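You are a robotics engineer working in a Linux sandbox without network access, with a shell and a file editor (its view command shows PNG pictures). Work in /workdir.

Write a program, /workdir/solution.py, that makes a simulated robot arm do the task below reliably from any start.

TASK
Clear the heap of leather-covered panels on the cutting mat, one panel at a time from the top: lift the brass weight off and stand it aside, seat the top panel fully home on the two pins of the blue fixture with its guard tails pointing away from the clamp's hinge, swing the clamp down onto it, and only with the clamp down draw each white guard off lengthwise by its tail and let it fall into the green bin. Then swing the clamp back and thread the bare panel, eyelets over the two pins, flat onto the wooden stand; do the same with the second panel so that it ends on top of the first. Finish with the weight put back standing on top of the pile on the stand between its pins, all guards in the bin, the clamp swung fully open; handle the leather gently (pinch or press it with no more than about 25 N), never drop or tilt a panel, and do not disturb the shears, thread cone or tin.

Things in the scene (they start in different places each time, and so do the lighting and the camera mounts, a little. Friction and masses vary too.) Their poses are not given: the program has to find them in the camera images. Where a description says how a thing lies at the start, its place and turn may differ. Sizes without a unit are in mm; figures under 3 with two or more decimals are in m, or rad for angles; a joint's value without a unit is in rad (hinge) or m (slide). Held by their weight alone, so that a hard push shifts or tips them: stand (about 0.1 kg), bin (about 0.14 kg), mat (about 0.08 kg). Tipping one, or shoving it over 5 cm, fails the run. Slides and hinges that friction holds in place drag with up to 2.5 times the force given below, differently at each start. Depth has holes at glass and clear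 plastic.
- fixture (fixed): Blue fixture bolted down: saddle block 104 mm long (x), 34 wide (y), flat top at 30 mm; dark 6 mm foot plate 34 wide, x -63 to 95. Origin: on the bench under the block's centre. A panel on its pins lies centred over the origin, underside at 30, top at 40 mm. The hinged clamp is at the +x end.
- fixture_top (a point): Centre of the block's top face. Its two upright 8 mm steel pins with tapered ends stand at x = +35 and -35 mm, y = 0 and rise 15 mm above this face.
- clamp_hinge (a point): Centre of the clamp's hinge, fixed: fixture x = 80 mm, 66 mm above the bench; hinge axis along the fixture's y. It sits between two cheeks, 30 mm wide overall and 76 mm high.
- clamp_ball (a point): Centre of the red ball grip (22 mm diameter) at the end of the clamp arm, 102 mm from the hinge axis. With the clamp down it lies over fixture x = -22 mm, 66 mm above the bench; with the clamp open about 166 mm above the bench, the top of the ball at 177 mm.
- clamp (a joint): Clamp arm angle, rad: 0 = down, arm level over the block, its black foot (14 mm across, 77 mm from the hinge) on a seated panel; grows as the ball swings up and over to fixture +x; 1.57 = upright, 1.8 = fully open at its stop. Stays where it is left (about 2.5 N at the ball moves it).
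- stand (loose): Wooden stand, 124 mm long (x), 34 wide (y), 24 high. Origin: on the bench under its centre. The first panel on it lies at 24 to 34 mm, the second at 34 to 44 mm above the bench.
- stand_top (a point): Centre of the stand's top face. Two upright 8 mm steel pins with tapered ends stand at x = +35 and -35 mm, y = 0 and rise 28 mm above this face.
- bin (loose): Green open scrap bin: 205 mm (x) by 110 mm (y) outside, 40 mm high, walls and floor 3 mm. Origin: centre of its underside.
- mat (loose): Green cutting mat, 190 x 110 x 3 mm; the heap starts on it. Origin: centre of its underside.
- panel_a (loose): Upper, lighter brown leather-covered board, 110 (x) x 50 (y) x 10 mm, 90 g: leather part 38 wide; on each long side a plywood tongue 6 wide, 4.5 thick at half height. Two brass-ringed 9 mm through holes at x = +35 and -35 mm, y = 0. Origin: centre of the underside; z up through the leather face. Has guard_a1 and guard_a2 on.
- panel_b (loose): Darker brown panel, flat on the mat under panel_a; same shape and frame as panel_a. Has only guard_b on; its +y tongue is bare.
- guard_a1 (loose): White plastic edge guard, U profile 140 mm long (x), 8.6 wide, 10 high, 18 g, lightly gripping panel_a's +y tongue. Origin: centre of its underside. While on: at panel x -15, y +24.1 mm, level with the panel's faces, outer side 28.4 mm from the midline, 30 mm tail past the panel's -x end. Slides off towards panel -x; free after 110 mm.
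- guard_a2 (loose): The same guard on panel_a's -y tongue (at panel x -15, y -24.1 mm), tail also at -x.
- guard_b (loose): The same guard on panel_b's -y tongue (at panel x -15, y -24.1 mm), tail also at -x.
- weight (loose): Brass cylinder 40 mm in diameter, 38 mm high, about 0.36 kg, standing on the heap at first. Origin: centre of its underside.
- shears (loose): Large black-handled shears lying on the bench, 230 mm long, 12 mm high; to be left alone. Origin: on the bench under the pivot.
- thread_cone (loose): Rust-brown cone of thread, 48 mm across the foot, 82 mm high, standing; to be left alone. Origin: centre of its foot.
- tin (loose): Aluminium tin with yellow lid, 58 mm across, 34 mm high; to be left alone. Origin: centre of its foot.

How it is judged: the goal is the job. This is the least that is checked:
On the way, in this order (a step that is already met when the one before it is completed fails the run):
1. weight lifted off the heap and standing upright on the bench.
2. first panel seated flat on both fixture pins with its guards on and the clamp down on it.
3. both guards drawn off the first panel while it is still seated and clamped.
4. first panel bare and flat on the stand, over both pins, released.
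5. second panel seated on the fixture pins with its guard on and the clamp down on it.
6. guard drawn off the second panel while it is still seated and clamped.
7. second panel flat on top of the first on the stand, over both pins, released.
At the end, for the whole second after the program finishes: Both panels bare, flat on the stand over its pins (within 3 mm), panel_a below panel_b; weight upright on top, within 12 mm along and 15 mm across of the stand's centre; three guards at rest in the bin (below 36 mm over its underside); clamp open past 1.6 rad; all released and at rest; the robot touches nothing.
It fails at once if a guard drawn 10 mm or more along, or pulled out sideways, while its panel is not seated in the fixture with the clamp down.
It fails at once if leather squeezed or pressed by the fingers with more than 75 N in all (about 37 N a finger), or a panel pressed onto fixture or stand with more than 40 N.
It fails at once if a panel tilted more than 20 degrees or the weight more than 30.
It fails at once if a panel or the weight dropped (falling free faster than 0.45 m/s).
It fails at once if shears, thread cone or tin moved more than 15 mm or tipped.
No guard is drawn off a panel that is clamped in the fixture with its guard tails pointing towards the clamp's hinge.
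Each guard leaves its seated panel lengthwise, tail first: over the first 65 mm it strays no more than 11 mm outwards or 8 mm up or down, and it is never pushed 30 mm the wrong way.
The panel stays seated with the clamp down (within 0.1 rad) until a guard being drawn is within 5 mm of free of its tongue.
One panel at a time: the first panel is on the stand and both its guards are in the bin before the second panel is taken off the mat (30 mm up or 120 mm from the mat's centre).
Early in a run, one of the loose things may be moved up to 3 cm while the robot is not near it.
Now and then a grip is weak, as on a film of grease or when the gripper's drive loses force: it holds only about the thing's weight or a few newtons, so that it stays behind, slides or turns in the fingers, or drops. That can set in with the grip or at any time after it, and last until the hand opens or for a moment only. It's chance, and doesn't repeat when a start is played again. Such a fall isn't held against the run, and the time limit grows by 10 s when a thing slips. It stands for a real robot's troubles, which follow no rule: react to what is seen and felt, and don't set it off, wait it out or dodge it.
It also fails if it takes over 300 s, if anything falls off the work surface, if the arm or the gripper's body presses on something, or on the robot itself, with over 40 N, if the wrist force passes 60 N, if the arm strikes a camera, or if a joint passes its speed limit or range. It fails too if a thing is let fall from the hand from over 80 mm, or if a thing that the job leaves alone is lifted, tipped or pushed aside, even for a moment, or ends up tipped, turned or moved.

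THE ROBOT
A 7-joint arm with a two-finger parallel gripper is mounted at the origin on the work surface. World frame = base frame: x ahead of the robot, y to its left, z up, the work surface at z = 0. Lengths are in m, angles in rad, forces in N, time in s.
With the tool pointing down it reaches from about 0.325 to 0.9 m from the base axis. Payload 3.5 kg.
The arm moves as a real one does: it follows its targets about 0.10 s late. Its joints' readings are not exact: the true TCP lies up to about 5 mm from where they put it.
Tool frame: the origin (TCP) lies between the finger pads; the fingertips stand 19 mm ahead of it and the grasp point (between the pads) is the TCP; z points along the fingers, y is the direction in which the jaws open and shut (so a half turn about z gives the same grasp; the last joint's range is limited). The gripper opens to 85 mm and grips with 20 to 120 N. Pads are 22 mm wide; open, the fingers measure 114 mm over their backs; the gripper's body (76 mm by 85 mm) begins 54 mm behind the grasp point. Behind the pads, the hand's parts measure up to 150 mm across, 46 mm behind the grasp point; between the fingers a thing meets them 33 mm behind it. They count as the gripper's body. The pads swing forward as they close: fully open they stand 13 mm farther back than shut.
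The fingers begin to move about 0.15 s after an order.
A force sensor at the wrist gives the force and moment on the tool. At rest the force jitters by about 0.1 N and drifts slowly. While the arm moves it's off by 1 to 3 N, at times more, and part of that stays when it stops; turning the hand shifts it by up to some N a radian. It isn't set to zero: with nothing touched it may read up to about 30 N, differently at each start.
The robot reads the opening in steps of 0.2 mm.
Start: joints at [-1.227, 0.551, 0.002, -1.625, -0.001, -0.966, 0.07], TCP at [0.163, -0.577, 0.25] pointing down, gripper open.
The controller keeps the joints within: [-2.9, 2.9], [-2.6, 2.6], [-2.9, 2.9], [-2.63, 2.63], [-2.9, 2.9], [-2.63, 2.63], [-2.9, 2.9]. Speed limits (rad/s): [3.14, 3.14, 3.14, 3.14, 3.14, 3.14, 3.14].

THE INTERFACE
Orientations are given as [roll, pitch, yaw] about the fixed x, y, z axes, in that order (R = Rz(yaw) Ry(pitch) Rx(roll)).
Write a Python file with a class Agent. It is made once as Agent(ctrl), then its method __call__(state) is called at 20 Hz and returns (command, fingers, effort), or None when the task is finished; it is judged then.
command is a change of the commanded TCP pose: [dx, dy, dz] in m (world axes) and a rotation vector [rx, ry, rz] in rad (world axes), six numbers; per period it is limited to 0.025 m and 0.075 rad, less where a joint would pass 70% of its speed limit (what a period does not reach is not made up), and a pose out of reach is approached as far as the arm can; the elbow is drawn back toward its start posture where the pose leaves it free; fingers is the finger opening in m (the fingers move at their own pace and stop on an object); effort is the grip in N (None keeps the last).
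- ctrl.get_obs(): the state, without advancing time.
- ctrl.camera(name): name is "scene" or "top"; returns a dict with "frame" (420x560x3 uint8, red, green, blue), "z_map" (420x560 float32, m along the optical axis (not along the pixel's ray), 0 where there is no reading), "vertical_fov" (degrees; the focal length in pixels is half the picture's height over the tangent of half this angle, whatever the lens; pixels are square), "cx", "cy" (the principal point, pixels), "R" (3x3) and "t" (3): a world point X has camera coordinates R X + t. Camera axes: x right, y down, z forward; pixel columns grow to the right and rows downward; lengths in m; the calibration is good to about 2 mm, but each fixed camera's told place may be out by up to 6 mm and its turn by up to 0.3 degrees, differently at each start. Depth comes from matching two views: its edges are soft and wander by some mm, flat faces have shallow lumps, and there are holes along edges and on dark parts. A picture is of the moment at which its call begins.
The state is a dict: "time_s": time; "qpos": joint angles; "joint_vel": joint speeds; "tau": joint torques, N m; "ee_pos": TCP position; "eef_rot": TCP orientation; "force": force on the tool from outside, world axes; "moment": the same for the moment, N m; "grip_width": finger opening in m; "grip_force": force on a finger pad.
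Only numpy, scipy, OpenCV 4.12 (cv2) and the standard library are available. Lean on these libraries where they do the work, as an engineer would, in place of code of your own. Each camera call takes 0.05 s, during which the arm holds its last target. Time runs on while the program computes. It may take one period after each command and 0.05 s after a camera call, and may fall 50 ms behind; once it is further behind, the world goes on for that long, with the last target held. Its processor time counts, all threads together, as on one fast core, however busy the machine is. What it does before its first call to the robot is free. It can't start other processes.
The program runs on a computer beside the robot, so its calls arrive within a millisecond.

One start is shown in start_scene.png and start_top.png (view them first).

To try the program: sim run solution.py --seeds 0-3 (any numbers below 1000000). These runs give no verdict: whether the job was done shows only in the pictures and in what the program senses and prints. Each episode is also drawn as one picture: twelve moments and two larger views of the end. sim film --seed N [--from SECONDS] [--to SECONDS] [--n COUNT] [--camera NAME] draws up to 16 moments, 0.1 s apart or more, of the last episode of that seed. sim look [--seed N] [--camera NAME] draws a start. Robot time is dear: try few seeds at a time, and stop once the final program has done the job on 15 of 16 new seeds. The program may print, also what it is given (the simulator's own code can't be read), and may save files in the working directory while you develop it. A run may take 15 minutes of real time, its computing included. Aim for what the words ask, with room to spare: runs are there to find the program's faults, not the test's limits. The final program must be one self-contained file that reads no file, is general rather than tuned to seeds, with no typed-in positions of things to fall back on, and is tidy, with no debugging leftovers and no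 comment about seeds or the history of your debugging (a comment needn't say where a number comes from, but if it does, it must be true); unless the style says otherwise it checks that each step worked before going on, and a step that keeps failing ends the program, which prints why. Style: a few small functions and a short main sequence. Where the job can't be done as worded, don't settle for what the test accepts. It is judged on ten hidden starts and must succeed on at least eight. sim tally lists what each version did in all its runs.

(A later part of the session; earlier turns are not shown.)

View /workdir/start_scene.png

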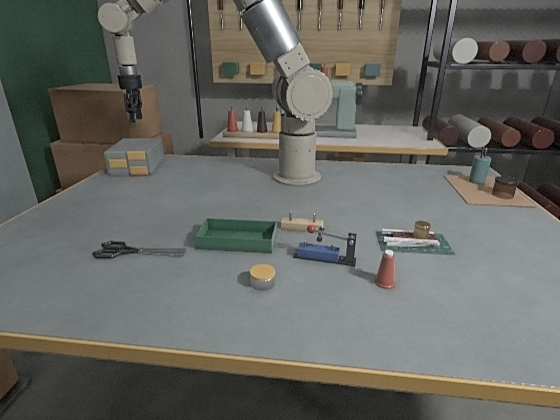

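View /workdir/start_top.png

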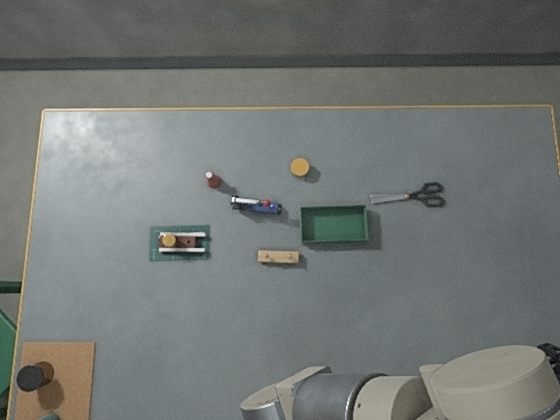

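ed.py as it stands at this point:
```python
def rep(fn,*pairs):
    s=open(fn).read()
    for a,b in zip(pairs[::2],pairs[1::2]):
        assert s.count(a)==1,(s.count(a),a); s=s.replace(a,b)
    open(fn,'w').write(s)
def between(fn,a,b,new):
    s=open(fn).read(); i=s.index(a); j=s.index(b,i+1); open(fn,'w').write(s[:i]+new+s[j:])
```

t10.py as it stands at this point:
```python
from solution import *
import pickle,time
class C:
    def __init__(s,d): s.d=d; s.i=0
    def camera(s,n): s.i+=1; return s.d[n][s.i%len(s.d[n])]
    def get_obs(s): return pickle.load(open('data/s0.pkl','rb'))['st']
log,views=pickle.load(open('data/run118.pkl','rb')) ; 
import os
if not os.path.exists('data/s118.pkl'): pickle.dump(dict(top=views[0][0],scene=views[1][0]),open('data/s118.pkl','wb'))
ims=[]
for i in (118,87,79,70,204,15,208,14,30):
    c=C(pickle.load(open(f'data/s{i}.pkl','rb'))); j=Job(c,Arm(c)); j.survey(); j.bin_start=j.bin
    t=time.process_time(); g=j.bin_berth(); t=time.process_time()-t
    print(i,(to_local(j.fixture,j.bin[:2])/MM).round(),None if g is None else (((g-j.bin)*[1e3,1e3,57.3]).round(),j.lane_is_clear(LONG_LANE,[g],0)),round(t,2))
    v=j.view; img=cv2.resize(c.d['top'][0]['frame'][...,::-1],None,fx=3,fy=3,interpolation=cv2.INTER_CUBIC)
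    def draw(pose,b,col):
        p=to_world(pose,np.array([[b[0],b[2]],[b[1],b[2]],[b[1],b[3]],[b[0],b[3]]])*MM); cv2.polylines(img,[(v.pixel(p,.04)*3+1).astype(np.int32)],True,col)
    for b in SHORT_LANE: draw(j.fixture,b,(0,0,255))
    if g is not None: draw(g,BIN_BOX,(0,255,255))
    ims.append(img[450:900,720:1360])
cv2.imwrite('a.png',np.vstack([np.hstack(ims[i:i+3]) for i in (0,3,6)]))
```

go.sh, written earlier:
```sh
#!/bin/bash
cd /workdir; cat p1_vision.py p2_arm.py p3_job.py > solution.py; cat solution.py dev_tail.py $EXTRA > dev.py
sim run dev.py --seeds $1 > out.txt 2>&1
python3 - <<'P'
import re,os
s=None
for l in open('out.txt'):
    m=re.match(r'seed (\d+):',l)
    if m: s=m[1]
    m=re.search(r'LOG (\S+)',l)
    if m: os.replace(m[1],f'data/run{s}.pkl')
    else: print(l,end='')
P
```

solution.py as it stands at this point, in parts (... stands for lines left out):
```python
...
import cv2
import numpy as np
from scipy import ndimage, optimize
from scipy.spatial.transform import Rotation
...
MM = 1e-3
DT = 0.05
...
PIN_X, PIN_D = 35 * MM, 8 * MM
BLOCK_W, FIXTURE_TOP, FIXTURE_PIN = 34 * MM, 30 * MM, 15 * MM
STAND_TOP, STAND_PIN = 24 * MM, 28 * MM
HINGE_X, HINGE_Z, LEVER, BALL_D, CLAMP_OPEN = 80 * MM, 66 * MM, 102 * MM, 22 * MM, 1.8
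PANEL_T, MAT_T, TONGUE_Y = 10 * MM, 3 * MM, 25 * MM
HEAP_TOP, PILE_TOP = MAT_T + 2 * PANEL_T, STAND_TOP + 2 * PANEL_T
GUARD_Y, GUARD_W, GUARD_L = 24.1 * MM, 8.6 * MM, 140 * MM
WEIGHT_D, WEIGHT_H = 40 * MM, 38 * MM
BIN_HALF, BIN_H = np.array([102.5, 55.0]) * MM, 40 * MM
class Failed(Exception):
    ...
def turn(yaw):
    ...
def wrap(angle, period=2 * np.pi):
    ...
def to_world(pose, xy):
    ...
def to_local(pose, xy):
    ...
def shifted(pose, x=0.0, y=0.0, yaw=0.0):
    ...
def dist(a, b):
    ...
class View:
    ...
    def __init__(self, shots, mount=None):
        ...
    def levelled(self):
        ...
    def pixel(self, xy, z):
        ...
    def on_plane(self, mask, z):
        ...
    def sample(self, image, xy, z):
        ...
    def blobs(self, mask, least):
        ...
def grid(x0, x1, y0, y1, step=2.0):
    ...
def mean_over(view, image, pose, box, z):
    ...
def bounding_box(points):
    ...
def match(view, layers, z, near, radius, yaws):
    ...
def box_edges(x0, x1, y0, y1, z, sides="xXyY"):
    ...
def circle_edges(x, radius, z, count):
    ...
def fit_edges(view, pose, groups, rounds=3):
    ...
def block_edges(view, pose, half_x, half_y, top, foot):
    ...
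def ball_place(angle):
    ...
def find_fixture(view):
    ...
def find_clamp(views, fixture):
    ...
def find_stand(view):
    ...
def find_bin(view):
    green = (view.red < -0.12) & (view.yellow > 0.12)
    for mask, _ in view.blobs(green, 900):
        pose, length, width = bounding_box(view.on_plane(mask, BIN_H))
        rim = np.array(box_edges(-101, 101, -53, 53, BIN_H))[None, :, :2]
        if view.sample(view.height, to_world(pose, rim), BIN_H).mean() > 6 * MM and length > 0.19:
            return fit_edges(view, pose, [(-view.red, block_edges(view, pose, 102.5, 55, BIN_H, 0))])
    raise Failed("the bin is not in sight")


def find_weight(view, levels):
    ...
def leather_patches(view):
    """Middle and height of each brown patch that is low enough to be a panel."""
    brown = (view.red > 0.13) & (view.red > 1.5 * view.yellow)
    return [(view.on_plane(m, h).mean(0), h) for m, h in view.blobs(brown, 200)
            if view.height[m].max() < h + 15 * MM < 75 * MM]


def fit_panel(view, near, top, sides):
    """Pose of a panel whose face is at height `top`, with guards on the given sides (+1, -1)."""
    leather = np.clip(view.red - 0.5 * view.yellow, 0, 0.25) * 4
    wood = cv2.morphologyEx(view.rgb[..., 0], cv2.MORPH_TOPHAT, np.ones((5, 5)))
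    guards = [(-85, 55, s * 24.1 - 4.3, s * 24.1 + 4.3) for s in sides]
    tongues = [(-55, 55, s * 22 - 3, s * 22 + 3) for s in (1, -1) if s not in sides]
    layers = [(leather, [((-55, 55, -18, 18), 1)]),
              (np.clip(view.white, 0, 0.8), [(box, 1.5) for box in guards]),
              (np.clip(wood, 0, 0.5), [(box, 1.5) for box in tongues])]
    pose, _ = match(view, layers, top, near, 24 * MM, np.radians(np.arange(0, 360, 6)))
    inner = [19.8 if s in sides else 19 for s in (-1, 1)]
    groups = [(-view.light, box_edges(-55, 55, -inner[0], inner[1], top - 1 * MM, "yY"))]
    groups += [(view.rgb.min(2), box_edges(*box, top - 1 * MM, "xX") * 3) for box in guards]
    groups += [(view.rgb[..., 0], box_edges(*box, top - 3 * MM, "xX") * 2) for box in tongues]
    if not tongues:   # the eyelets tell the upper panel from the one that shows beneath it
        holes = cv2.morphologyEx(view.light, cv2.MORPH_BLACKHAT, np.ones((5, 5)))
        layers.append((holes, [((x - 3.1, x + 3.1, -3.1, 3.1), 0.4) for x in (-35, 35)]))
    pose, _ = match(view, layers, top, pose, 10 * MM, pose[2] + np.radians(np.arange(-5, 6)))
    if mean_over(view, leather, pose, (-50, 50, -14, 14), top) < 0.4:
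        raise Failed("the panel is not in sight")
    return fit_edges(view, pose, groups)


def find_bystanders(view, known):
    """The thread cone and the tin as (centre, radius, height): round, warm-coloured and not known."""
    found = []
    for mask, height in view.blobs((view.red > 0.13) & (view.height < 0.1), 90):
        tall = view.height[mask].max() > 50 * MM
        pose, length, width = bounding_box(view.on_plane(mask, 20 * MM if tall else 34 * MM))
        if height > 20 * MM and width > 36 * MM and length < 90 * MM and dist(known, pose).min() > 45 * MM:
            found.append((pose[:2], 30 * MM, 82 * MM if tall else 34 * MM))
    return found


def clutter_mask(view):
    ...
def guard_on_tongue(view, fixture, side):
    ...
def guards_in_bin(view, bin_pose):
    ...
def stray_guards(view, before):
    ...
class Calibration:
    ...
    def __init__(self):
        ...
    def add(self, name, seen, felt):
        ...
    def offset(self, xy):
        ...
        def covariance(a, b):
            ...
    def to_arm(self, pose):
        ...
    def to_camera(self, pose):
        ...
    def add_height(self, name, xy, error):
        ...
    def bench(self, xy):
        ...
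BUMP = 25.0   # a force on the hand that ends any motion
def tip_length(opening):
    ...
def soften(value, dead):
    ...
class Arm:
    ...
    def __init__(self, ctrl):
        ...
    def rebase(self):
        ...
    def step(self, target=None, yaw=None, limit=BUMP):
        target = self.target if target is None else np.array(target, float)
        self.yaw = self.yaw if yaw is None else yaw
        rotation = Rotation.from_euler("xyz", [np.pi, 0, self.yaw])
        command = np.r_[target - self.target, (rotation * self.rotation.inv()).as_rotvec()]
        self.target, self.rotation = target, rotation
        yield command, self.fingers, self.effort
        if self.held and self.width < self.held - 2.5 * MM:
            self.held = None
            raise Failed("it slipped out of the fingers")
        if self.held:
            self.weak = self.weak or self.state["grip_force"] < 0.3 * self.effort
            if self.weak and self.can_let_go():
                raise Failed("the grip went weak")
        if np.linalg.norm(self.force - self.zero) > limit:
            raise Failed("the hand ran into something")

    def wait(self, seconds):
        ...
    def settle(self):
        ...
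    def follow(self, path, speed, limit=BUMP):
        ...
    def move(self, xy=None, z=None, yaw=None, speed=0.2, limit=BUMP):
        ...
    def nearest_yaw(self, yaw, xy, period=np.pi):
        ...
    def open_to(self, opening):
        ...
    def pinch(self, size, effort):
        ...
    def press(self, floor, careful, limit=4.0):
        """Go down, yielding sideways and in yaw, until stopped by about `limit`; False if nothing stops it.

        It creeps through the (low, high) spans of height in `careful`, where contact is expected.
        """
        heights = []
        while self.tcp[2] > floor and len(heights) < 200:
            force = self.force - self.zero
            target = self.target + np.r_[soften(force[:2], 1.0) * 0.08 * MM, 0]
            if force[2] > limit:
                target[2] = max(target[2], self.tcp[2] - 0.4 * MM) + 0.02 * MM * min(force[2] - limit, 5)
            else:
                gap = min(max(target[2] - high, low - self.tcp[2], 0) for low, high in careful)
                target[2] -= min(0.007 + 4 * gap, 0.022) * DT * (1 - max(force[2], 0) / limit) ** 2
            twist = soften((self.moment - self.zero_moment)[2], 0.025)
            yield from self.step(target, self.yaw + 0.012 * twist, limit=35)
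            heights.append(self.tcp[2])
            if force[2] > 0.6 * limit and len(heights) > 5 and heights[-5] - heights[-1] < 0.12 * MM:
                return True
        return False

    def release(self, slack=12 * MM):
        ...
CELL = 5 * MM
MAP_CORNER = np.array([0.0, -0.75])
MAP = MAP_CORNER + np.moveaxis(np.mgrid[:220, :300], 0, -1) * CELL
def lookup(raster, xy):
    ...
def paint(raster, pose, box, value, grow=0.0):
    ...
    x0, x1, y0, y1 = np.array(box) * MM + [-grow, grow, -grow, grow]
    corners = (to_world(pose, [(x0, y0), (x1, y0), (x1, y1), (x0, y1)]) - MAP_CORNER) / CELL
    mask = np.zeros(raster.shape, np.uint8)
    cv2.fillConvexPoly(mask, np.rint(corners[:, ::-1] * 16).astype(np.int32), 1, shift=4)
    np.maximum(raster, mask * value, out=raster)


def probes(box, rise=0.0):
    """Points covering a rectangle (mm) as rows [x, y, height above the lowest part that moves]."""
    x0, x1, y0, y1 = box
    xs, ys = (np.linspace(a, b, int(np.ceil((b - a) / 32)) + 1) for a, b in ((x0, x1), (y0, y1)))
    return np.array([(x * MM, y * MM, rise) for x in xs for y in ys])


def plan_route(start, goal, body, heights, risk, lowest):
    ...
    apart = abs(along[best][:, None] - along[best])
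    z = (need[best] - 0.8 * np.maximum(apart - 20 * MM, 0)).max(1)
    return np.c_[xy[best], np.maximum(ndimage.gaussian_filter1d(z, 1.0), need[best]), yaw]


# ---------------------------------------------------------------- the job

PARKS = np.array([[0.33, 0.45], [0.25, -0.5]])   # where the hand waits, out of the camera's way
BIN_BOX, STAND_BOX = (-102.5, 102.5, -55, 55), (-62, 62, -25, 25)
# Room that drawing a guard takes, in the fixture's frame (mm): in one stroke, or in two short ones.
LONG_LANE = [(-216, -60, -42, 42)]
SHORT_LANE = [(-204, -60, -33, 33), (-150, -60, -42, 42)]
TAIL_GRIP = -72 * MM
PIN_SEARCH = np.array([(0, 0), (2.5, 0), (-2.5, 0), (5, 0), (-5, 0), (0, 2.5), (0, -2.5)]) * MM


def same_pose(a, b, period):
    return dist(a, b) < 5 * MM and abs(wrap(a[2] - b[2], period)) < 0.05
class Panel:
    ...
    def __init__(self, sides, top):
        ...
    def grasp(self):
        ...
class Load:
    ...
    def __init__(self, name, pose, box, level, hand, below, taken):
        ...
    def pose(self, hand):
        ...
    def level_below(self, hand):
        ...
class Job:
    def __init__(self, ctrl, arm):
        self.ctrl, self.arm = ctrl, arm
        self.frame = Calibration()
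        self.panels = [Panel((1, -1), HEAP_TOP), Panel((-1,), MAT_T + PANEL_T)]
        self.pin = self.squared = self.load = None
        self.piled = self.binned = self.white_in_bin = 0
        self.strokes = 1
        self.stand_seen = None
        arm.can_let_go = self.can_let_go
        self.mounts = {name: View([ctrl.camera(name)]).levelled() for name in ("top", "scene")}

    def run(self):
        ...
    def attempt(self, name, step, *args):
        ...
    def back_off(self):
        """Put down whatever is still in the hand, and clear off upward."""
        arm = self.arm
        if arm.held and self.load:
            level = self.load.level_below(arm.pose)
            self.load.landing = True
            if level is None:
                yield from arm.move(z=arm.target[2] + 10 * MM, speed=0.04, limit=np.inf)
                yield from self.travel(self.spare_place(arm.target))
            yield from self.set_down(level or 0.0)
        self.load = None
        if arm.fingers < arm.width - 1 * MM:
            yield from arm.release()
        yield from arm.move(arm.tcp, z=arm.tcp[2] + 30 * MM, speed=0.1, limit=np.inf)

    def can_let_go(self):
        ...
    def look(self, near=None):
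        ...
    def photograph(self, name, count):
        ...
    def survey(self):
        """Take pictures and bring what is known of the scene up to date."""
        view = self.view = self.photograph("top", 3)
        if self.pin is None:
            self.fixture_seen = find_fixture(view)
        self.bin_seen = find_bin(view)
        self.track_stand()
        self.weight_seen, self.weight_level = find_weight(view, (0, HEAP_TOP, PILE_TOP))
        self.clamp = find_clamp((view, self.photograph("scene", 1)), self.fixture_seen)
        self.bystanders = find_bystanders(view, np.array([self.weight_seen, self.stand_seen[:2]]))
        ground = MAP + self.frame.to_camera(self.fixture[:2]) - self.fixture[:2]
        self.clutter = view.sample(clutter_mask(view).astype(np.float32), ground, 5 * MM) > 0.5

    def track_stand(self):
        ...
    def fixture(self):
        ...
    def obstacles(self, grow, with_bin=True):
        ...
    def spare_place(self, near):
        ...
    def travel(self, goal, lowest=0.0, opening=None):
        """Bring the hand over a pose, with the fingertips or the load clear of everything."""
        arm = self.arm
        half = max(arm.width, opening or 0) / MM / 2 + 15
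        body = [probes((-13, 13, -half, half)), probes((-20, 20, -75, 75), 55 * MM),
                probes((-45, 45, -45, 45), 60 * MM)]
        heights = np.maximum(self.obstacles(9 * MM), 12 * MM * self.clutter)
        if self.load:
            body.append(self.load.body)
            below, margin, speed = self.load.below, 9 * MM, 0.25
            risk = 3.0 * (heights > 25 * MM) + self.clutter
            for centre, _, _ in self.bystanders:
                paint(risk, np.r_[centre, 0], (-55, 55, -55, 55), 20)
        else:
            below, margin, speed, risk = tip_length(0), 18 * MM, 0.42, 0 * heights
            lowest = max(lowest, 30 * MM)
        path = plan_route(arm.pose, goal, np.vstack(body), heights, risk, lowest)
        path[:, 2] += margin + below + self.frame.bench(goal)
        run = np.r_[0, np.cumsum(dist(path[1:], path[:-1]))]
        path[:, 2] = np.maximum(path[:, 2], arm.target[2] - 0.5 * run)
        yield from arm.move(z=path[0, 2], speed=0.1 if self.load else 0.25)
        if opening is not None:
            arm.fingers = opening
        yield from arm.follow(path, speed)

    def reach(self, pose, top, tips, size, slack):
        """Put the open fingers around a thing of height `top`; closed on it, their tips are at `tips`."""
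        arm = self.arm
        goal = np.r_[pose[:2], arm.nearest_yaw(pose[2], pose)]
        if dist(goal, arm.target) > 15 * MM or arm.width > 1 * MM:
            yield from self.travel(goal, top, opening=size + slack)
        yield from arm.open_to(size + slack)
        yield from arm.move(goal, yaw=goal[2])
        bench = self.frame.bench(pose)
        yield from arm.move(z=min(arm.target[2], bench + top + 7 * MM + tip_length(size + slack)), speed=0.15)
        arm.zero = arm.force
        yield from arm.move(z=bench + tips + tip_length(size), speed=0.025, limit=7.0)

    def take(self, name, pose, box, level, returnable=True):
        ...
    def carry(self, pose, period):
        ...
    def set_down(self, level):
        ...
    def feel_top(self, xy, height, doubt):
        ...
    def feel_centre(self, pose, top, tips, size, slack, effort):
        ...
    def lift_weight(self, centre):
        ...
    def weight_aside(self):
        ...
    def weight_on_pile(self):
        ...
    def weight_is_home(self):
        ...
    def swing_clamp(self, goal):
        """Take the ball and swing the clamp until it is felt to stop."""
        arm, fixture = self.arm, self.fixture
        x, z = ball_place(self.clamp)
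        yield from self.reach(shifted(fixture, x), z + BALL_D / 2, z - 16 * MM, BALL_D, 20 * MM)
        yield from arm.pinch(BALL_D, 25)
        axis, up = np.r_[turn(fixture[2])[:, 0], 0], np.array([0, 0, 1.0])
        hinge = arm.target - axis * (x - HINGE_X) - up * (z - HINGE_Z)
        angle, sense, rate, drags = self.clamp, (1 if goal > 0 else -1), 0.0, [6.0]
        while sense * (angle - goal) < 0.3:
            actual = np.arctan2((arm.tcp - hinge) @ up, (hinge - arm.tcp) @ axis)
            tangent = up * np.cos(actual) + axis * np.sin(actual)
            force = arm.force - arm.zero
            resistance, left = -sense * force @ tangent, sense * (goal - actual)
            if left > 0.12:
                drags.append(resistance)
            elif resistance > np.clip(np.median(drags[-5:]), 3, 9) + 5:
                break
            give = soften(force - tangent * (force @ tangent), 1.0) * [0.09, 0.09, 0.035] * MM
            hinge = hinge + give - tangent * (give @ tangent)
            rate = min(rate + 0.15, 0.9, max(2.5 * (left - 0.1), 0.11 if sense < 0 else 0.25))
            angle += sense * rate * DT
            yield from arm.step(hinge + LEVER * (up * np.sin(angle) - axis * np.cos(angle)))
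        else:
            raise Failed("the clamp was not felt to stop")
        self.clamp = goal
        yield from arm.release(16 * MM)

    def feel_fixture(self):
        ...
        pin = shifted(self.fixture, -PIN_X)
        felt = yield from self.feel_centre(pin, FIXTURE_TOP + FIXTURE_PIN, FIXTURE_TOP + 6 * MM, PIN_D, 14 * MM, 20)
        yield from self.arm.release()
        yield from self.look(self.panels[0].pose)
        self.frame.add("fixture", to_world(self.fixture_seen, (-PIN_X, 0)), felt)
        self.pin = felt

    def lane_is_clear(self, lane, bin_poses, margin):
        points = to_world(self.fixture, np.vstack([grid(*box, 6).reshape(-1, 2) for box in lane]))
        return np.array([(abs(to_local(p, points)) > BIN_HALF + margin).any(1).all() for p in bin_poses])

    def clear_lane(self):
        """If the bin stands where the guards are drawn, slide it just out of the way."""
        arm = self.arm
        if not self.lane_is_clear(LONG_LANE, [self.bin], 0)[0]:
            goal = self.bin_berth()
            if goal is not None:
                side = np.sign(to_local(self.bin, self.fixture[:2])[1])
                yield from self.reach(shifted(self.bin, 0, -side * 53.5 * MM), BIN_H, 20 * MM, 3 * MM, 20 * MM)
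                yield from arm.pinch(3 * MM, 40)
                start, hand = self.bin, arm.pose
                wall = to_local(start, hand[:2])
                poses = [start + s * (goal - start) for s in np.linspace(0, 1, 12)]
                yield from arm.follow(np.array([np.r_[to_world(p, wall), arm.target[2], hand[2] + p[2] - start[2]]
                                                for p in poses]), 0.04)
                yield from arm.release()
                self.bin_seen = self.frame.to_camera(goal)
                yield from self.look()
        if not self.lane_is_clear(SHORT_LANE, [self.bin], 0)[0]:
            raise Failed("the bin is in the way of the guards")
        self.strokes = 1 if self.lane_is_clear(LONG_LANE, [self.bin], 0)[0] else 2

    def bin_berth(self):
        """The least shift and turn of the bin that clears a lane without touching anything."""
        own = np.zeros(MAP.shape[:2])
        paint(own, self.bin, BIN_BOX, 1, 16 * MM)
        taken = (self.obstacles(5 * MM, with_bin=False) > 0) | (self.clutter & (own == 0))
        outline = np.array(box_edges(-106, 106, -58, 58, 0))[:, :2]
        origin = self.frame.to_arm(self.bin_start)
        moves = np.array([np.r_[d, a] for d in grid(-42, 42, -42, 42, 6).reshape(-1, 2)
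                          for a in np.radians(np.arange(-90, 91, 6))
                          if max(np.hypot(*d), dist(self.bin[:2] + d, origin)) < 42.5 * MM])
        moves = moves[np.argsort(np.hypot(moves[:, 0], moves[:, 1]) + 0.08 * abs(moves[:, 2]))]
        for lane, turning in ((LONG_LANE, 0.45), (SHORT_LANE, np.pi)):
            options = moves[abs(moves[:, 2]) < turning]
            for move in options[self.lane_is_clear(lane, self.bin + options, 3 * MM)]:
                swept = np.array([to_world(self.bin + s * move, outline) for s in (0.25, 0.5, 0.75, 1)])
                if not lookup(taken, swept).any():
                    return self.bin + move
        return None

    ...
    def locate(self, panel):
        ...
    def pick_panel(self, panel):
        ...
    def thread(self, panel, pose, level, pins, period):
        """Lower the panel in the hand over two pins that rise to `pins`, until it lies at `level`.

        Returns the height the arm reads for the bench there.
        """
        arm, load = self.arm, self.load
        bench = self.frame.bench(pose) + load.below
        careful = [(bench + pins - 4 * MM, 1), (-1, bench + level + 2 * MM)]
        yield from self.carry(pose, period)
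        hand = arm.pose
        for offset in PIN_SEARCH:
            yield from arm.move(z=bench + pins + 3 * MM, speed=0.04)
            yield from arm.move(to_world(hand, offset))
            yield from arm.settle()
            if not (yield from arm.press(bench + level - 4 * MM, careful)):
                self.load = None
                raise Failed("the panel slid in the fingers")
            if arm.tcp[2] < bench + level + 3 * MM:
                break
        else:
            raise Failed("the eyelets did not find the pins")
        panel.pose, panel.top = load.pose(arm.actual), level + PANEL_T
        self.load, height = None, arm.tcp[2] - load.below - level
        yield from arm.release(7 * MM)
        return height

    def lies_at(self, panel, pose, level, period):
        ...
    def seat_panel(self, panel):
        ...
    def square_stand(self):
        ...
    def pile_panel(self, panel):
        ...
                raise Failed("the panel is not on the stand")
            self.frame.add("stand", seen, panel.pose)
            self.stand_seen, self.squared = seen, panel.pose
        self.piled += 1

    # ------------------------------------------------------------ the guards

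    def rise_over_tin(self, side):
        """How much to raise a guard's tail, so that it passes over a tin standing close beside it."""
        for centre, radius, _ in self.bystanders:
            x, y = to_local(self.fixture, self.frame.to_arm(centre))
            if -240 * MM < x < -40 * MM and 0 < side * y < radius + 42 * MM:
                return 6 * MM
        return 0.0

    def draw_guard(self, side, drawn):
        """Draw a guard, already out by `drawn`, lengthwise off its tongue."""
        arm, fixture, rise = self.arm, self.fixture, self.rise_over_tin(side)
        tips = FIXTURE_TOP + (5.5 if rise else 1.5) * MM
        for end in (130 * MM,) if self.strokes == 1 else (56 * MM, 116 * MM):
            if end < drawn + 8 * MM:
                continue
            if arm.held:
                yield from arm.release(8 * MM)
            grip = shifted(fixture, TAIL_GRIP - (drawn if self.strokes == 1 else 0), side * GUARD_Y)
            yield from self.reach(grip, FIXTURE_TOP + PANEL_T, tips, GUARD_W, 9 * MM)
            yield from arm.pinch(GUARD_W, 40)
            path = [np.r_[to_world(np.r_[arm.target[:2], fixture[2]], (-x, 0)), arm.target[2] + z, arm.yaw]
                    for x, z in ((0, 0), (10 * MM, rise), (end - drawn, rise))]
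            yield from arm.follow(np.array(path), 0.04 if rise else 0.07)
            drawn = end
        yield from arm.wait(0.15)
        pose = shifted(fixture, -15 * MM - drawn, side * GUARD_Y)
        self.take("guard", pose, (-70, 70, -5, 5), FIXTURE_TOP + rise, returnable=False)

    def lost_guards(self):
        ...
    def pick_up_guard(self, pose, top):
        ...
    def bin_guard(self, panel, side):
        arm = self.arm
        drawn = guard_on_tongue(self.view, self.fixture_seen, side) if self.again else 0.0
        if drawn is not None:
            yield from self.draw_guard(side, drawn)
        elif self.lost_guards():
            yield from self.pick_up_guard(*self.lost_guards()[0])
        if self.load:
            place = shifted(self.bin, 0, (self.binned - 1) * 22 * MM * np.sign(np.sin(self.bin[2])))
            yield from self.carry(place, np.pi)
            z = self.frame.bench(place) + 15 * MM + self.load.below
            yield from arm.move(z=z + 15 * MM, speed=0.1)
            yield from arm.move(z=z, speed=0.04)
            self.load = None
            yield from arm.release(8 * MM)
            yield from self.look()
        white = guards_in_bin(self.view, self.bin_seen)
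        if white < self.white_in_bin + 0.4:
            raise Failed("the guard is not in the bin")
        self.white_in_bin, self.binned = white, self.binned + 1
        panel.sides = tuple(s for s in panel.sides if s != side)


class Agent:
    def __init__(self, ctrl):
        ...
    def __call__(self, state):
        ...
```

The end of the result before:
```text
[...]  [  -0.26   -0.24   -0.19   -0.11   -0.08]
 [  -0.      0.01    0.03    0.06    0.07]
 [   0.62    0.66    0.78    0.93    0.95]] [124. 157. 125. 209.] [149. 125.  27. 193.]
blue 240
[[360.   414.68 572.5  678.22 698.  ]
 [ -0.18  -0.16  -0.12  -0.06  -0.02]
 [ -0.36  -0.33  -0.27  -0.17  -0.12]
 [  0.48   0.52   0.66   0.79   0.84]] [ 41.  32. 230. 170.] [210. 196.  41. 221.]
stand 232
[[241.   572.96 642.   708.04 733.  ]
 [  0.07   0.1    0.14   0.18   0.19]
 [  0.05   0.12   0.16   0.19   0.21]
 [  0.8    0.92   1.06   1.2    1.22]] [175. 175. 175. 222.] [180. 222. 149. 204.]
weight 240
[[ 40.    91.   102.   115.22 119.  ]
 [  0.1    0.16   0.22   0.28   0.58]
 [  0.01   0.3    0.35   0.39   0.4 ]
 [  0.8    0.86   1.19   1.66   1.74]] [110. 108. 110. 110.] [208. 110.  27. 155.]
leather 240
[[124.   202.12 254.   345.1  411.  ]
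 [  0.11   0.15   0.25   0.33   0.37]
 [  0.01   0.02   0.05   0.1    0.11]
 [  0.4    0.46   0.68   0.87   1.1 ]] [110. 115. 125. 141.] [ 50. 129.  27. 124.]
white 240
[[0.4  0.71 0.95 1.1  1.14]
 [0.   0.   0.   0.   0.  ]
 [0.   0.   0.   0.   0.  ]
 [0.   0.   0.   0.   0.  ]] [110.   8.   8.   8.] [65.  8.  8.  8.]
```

```bash
cd /workdir; python3 -c "
import cv2,numpy as np
ims=[cv2.resize(cv2.imread(f'pics/look_{i-7}.png')[130:310,110:430],None,fx=2.5,fy=2.5,interpolation=cv2.INTER_CUBIC) for i in (110,175,124,149,50,41)]
cv2.imwrite('a.png',np.vstack([np.hstack(ims[i:i+2]) for i in (0,2,4)]))"
```

View /workdir/a.png

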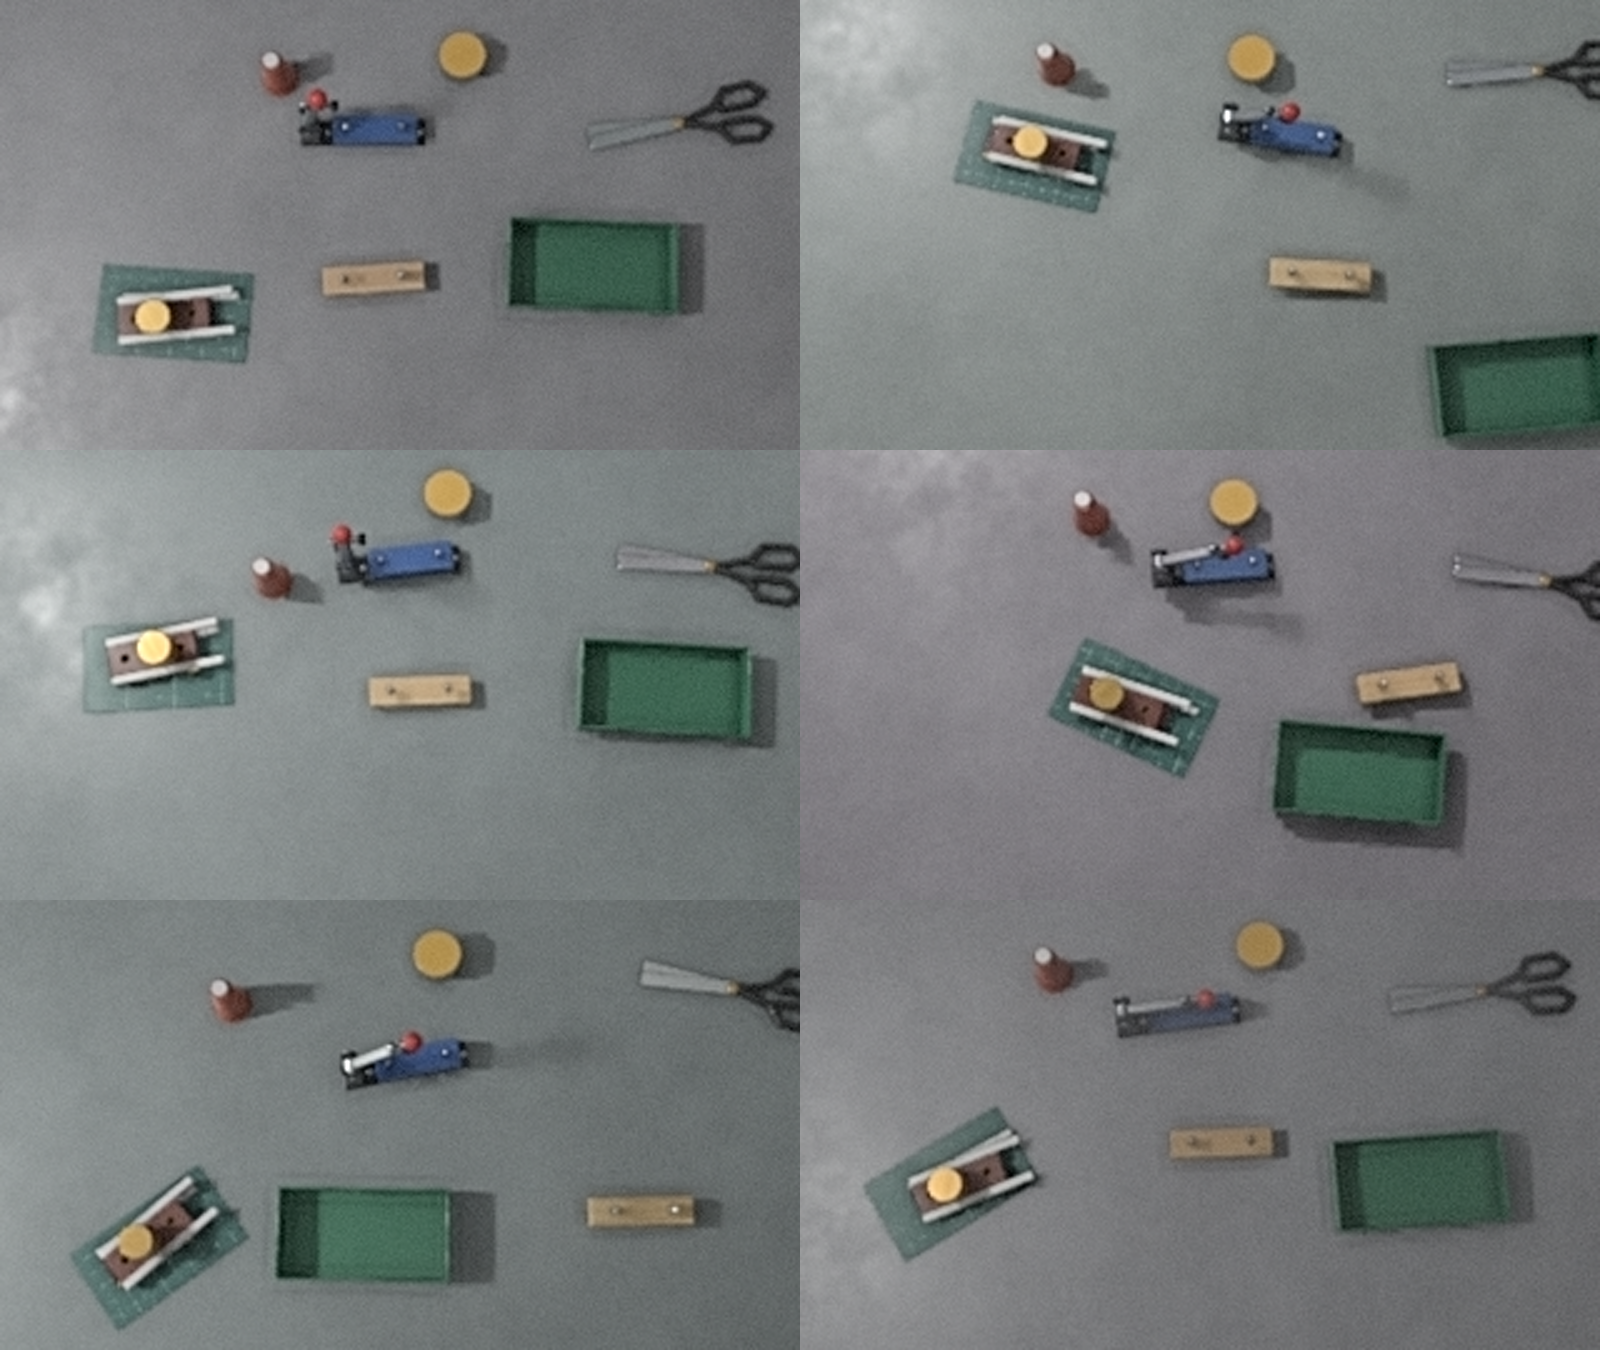

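```bash
cd /workdir; python3 - <<'E'
from ed import *
rep('p1_vision.py','(view.red < -0.12) & (view.yellow > 0.12)','(view.red < -0.12) & (view.yellow > 0.07)',
'and length > 0.19:','and length > 0.17:',
'brown = (view.red > 0.13) & (view.red > 1.5 * view.yellow)','brown = (view.red > 0.08) & (view.red > 1.5 * view.yellow)',
'''if view.height[m].max() < h + 15 * MM < 75 * MM]''','''if view.height[m].max() < h + 20 * MM < 75 * MM and h > 4 * MM]''',
'top) < 0.4:','top) < 0.2:',
'''def find_bystanders(view, known):
    """The thread cone and the tin as (centre, radius, height): round, warm-coloured and not known."""
    found = []
    for mask, height in view.blobs((view.red > 0.13) & (view.height < 0.1), 90):
        tall = view.height[mask].max() > 50 * MM
''','''def find_bystanders(view, known, ball):
    """The thread cone and the tin as (centre, radius, height): round, warm-coloured and not known."""
    warm = ((view.red > 0.12) & (view.height < 0.1)).astype(np.uint8)
    cv2.circle(warm, np.rint(view.pixel(*ball)).astype(int).tolist(), 7, 0, -1)
    found = []
    for mask, height in view.blobs(warm > 0, 80):
        tall = np.median(view.yellow[mask]) < 0.2
''','if height > 20 * MM and width > 36 * MM','if height > 20 * MM and width > 30 * MM')
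rep('p2_arm.py','''            raise Failed("the hand ran into something")
''','''            yield from self.halt()
            raise Failed("the hand ran into something")

    def halt(self):
        """Stop where the hand is, rather than where it was going."""
        stop = self.tcp
        while (gap := np.linalg.norm(stop - self.target)) > 1e-6:
            change = (stop - self.target) * min(1, 20 * MM / gap)
            self.target = self.target + change
            yield np.r_[change, 0, 0, 0], self.fingers, self.effort
''')
rep('p3_job.py','PARKS = np.array([[0.33, 0.45], [0.25, -0.5]])','PARKS = np.array([[0.28, 0.48], [0.25, -0.5]])',
'''        self.bystanders = find_bystanders(view, np.array([self.weight_seen, self.stand_seen[:2]]))
''','''        x, z = ball_place(self.clamp)
        known = np.array([self.weight_seen, self.stand_seen[:2]])
        found = find_bystanders(view, known, (to_world(self.fixture_seen, (x, 0)), z))
        self.bystanders = found if len(found) >= min(len(self.bystanders), 2) else self.bystanders
''','''        self.stand_seen = None
''','''        self.stand_seen, self.bystanders = None, []
''',
'''            if level is None:
                yield from arm.move(z=arm.target[2] + 10 * MM, speed=0.04, limit=np.inf)
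''','''            if level is None or not arm.weak:
                yield from arm.move(z=arm.target[2] + 8 * MM, speed=0.04, limit=np.inf)
            if level is None:
''',
'''        path[:, 2] = np.maximum(path[:, 2], arm.target[2] - 0.5 * run)
''','''        path[:, 2] = np.maximum(path[:, 2], arm.target[2] - 0.5 * run)
        if self.load:   # it may have slid down in the fingers, so it is only ever lowered by feel
            path[:, 2] = np.maximum.accumulate(path[:, 2])
''',
'''        for offset in PIN_SEARCH:
            yield from arm.move(z=bench + pins + 3 * MM, speed=0.04)
            yield from arm.move(to_world(hand, offset))
''','''        for offset in PIN_SEARCH:
            yield from arm.move(z=max(arm.target[2], bench + pins + 3 * MM), speed=0.04)
            yield from arm.move(to_world(hand, offset))
''','careful = [(bench + pins - 4 * MM, 1),','careful = [(bench + pins - 4 * MM, bench + pins + 2 * MM),',
'''            yield from arm.move(z=z + 15 * MM, speed=0.1)
            yield from arm.move(z=z, speed=0.04)
''','''            arm.zero = arm.force
            yield from arm.move(z=z, speed=0.05, limit=10.0)
''')
rep('p2_arm.py','len(heights) < 200','len(heights) < 300')
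E
cat p1_vision.py p2_arm.py p3_job.py > solution.py; python3 t10.py
```

View /workdir/a.png

```text
118 [-234.    6.] None 0.25
87 [-212.   27.] None 0.24
79 [-220.   41.] None 0.25
70 [-197.   66.] None 0.25
204 [-246.   59.] (array([-42.,   0.,   0.]), array([ True])) 0.13
15 [-308.   35.] (array([-24.,  -6.,  12.]), array([ True])) 0.13
208 [-220.   71.] (array([-30.,   0.,   0.]), array([ True])) 0.13
14 [-210.   66.] (array([-36.,  -6.,  12.]), array([ True])) 0.13
30 [-222.   64.] (array([-42.,   0.,   0.]), array([ True])) 0.13
```

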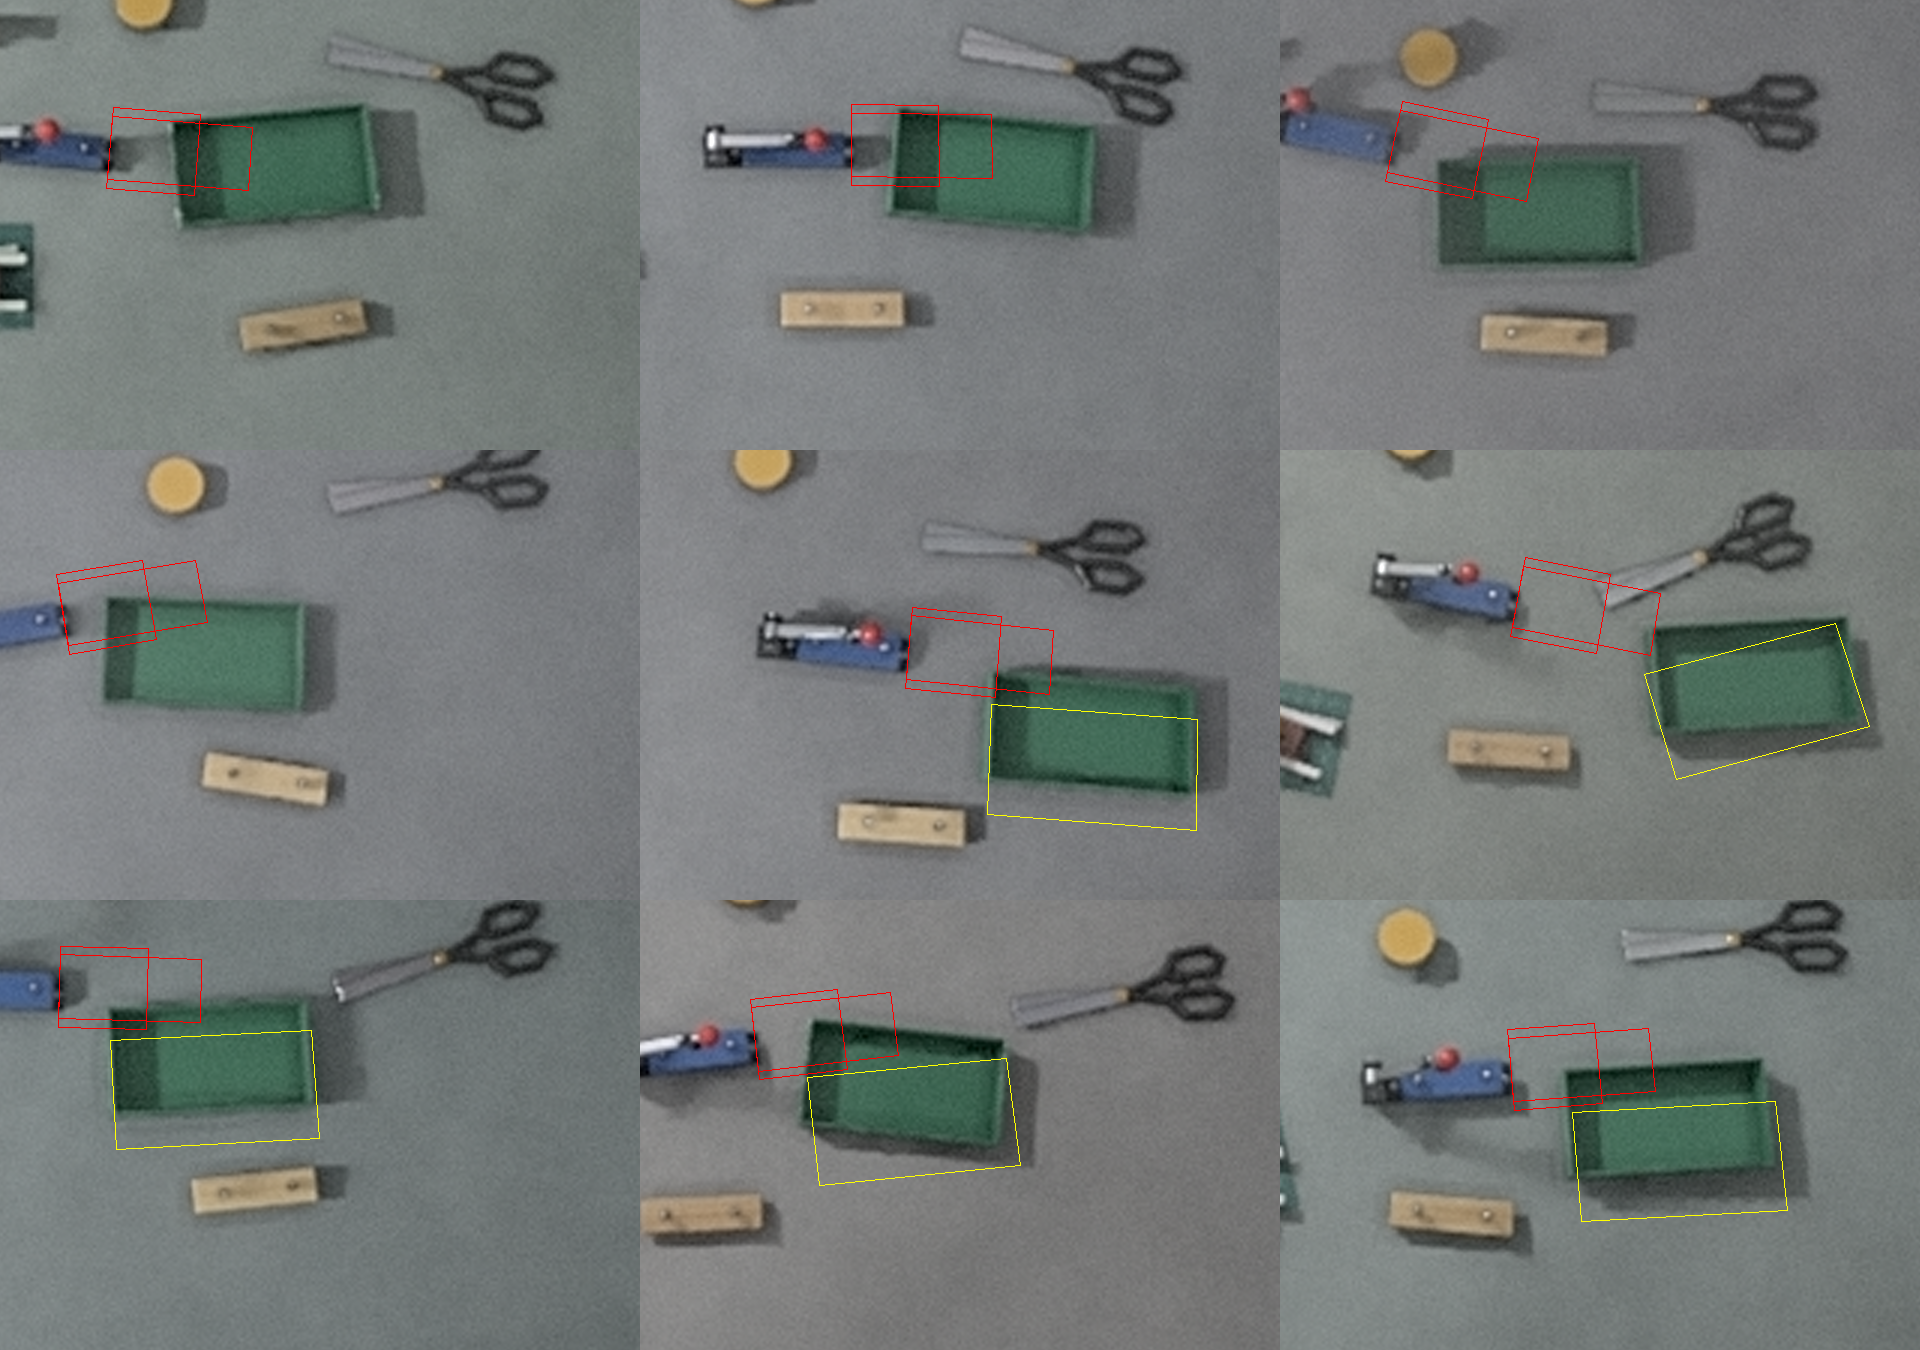

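```bash
cd /workdir; python3 - <<'E'
from ed import *
rep('p3_job.py','LONG_LANE = [(-216, -60, -42, 42)]','LONG_LANE = [(-216, -60, -37, 37)]','[(-204, -60, -33, 33), (-150, -60, -42, 42)]','[(-202, -60, -29, 29), (-141, -60, -36, 36)]',
'grid(*box, 6).reshape(-1, 2) for box in lane]','np.array(box_edges(*box, 0))[:, :2] for box in lane]\n                                                  + [np.array(np.meshgrid(box[:2], box[2:])).reshape(2, -1).T * MM for box in lane]',
'grid(-42, 42, -42, 42, 6)','grid(-44, 44, -44, 44, 4)','< 42.5 * MM','< 44.5 * MM',
'''        taken = (self.obstacles(5 * MM, with_bin=False) > 0) | (self.clutter & (own == 0))
''','''        taken = self.obstacles(3 * MM, with_bin=False) + (self.clutter & (own == 0))
        paint(taken, self.stand, (-20, 20, -36, 36), 1)   # room for the fingers
''','SHORT_LANE, [self.bin], 0)','SHORT_LANE, [self.bin], -2 * MM)')
between('p3_job.py','    def lane_is_clear','    def clear_lane','''    def lane_is_clear(self, lane, bin_poses, margin):
        points = to_world(self.fixture, np.vstack([probes(box, spacing=12)[:, :2] for box in lane]))
        return np.array([(abs(to_local(p, points)) > BIN_HALF + margin).any(1).all() for p in bin_poses])

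''')
rep('p2_arm.py','def probes(box, rise=0.0):','def probes(box, rise=0.0, spacing=32):','(b - a) / 32','(b - a) / spacing')
between('p3_job.py','    def rise_over_tin','        for end in','''    def room_beside(self, side):
        """How far from the fixture's midline the tin stands, if it is beside a guard's way out."""
        places = [(to_local(self.fixture, self.frame.to_arm(c)), radius) for c, radius, _ in self.bystanders]
        return min([side * y - r for (x, y), r in places if -240 * MM < x < -40 * MM and side * y > 0], default=1)

    def draw_guard(self, side, drawn):
        """Draw a guard, already out by `drawn`, lengthwise off its tongue."""
        arm, fixture, room = self.arm, self.fixture, self.room_beside(side)
        # With the tin close by the fingertips stay above its lid; with it closer still, the tail as well.
        tips = FIXTURE_TOP + (5.5 if room < 44 * MM else 1.5) * MM
        rise = 6 * MM if room < 31 * MM else 0.0
''')
E
cat p1_vision.py p2_arm.py p3_job.py > solution.py; python3 t10.py; EXTRA=x1.py ./go.sh 124; EXTRA=x2.py ./go.sh 41
```

```text
118 [-234.    6.] (array([  4., -28.,  78.]), array([False])) 0.42
87 [-212.   27.] None 0.41
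79 [-220.   41.] None 0.42
70 [-197.   66.] (array([-28., -12.,  12.]), array([ True])) 0.27
204 [-246.   59.] (array([-36.,   0.,   0.]), array([ True])) 0.27
15 [-308.   35.] (array([-28.,  -4.,   6.]), array([ True])) 0.27
208 [-220.   71.] (array([-24.,   0.,   0.]), array([ True])) 0.27
14 [-210.   66.] (array([-32.,   0.,  12.]), array([ True])) 0.26
30 [-222.   64.] (array([-36.,   0.,   0.]), array([ True])) 0.26
seed 124: ran (27.94 s, 0.39 s of it while the program computed)
  peaks (forces smoothed over 0.04 s; joint_speed as a share of its limit): {'wrist_N': 4.82, 'joint_speed': 0.42}
  printed:
       cal weight [-2.2, 5.6] resid [-2.2, 5.6]
       FAULT standing the weight aside/travel drop 19 [575.0, 362.9, 63.6]
    19 s, standing the weight aside: it slipped out of the fingers
    22 s, standing the weight aside: the weight is not in sight
    23 s, standing the weight aside: the weight is not in sight
    24 s, standing the weight aside: the weight is not in sight
    25 s, standing the weight aside: the weight is not in sight
    26 s, standing the weight aside: the weight is not in sight
    Giving up: standing the weight aside keeps failing: the weight is not in sight
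seed 124 drawn, picture: /workdir/pics/film_39_124.png
1 run
seed 41: ran (213.13 s, 2.53 s of it while the program computed)
  peaks (forces smoothed over 0.04 s; joint_speed as a share of its limit): {'wrist_N': 16.6, 'joint_speed': 0.39}
  printed:
       cal weight [2.4, 4.1] resid [2.4, 4.1]
    18 s, standing the weight aside: the grip went weak
       cal weight [3.0, 4.6] resid [0.6, 0.5]
       cal weight aside [3.9, 5.3] resid [1.0, 0.7]
    0-43 standing the weight aside
    43-52 opening the clamp
       cal fixture [4.2, 6.5] resid [0.4, 1.1]
    52-63 feeling for the fixture
    63-63 making room to draw the guards
       FAULT seating a panel/pick_panel weak 68 [464.2, 354.5, 30.4]
    68 s, seating a panel: the grip went weak
       thread off [0.1, 0.8] dz -0.1 tries 1
       cal panel [4.2, 5.0] resid [1.0, 0.3]
    63-88 seating a panel
       FAULT closing the clamp drop 94 [673.3, 112.8, 158.5]
    95 s, closing the clamp: it slipped out of the fingers
    88-106 closing the clamp
    106-117 binning a guard
    117-130 binning a guard
    130-139 opening the clamp
       FAULT piling a panel on the stand/thread/travel drop 155 [604.2, 57.7, 79.4]
    156 s, piling a panel on the stand: it slipped out of the fingers
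    167 s, piling a panel on the stand: the fingers closed to 52 mm instead of 50 mm
    178 s, piling a panel on the stand: the fingers closed to 52 mm instead of 50 mm
    189 s, piling a panel on the stand: the fingers closed to 52 mm instead of 50 mm
    200 s, piling a panel on the stand: the fingers closed to 52 mm instead of 50 mm
    211 s, piling a panel on the stand: the fingers closed to 52 mm instead of 50 mm
    Giving up: piling a panel on the stand keeps failing: the fingers closed to 52 mm instead of 50 mm
seed 41 drawn, picture: /workdir/pics/film_40_41.png
1 run
```

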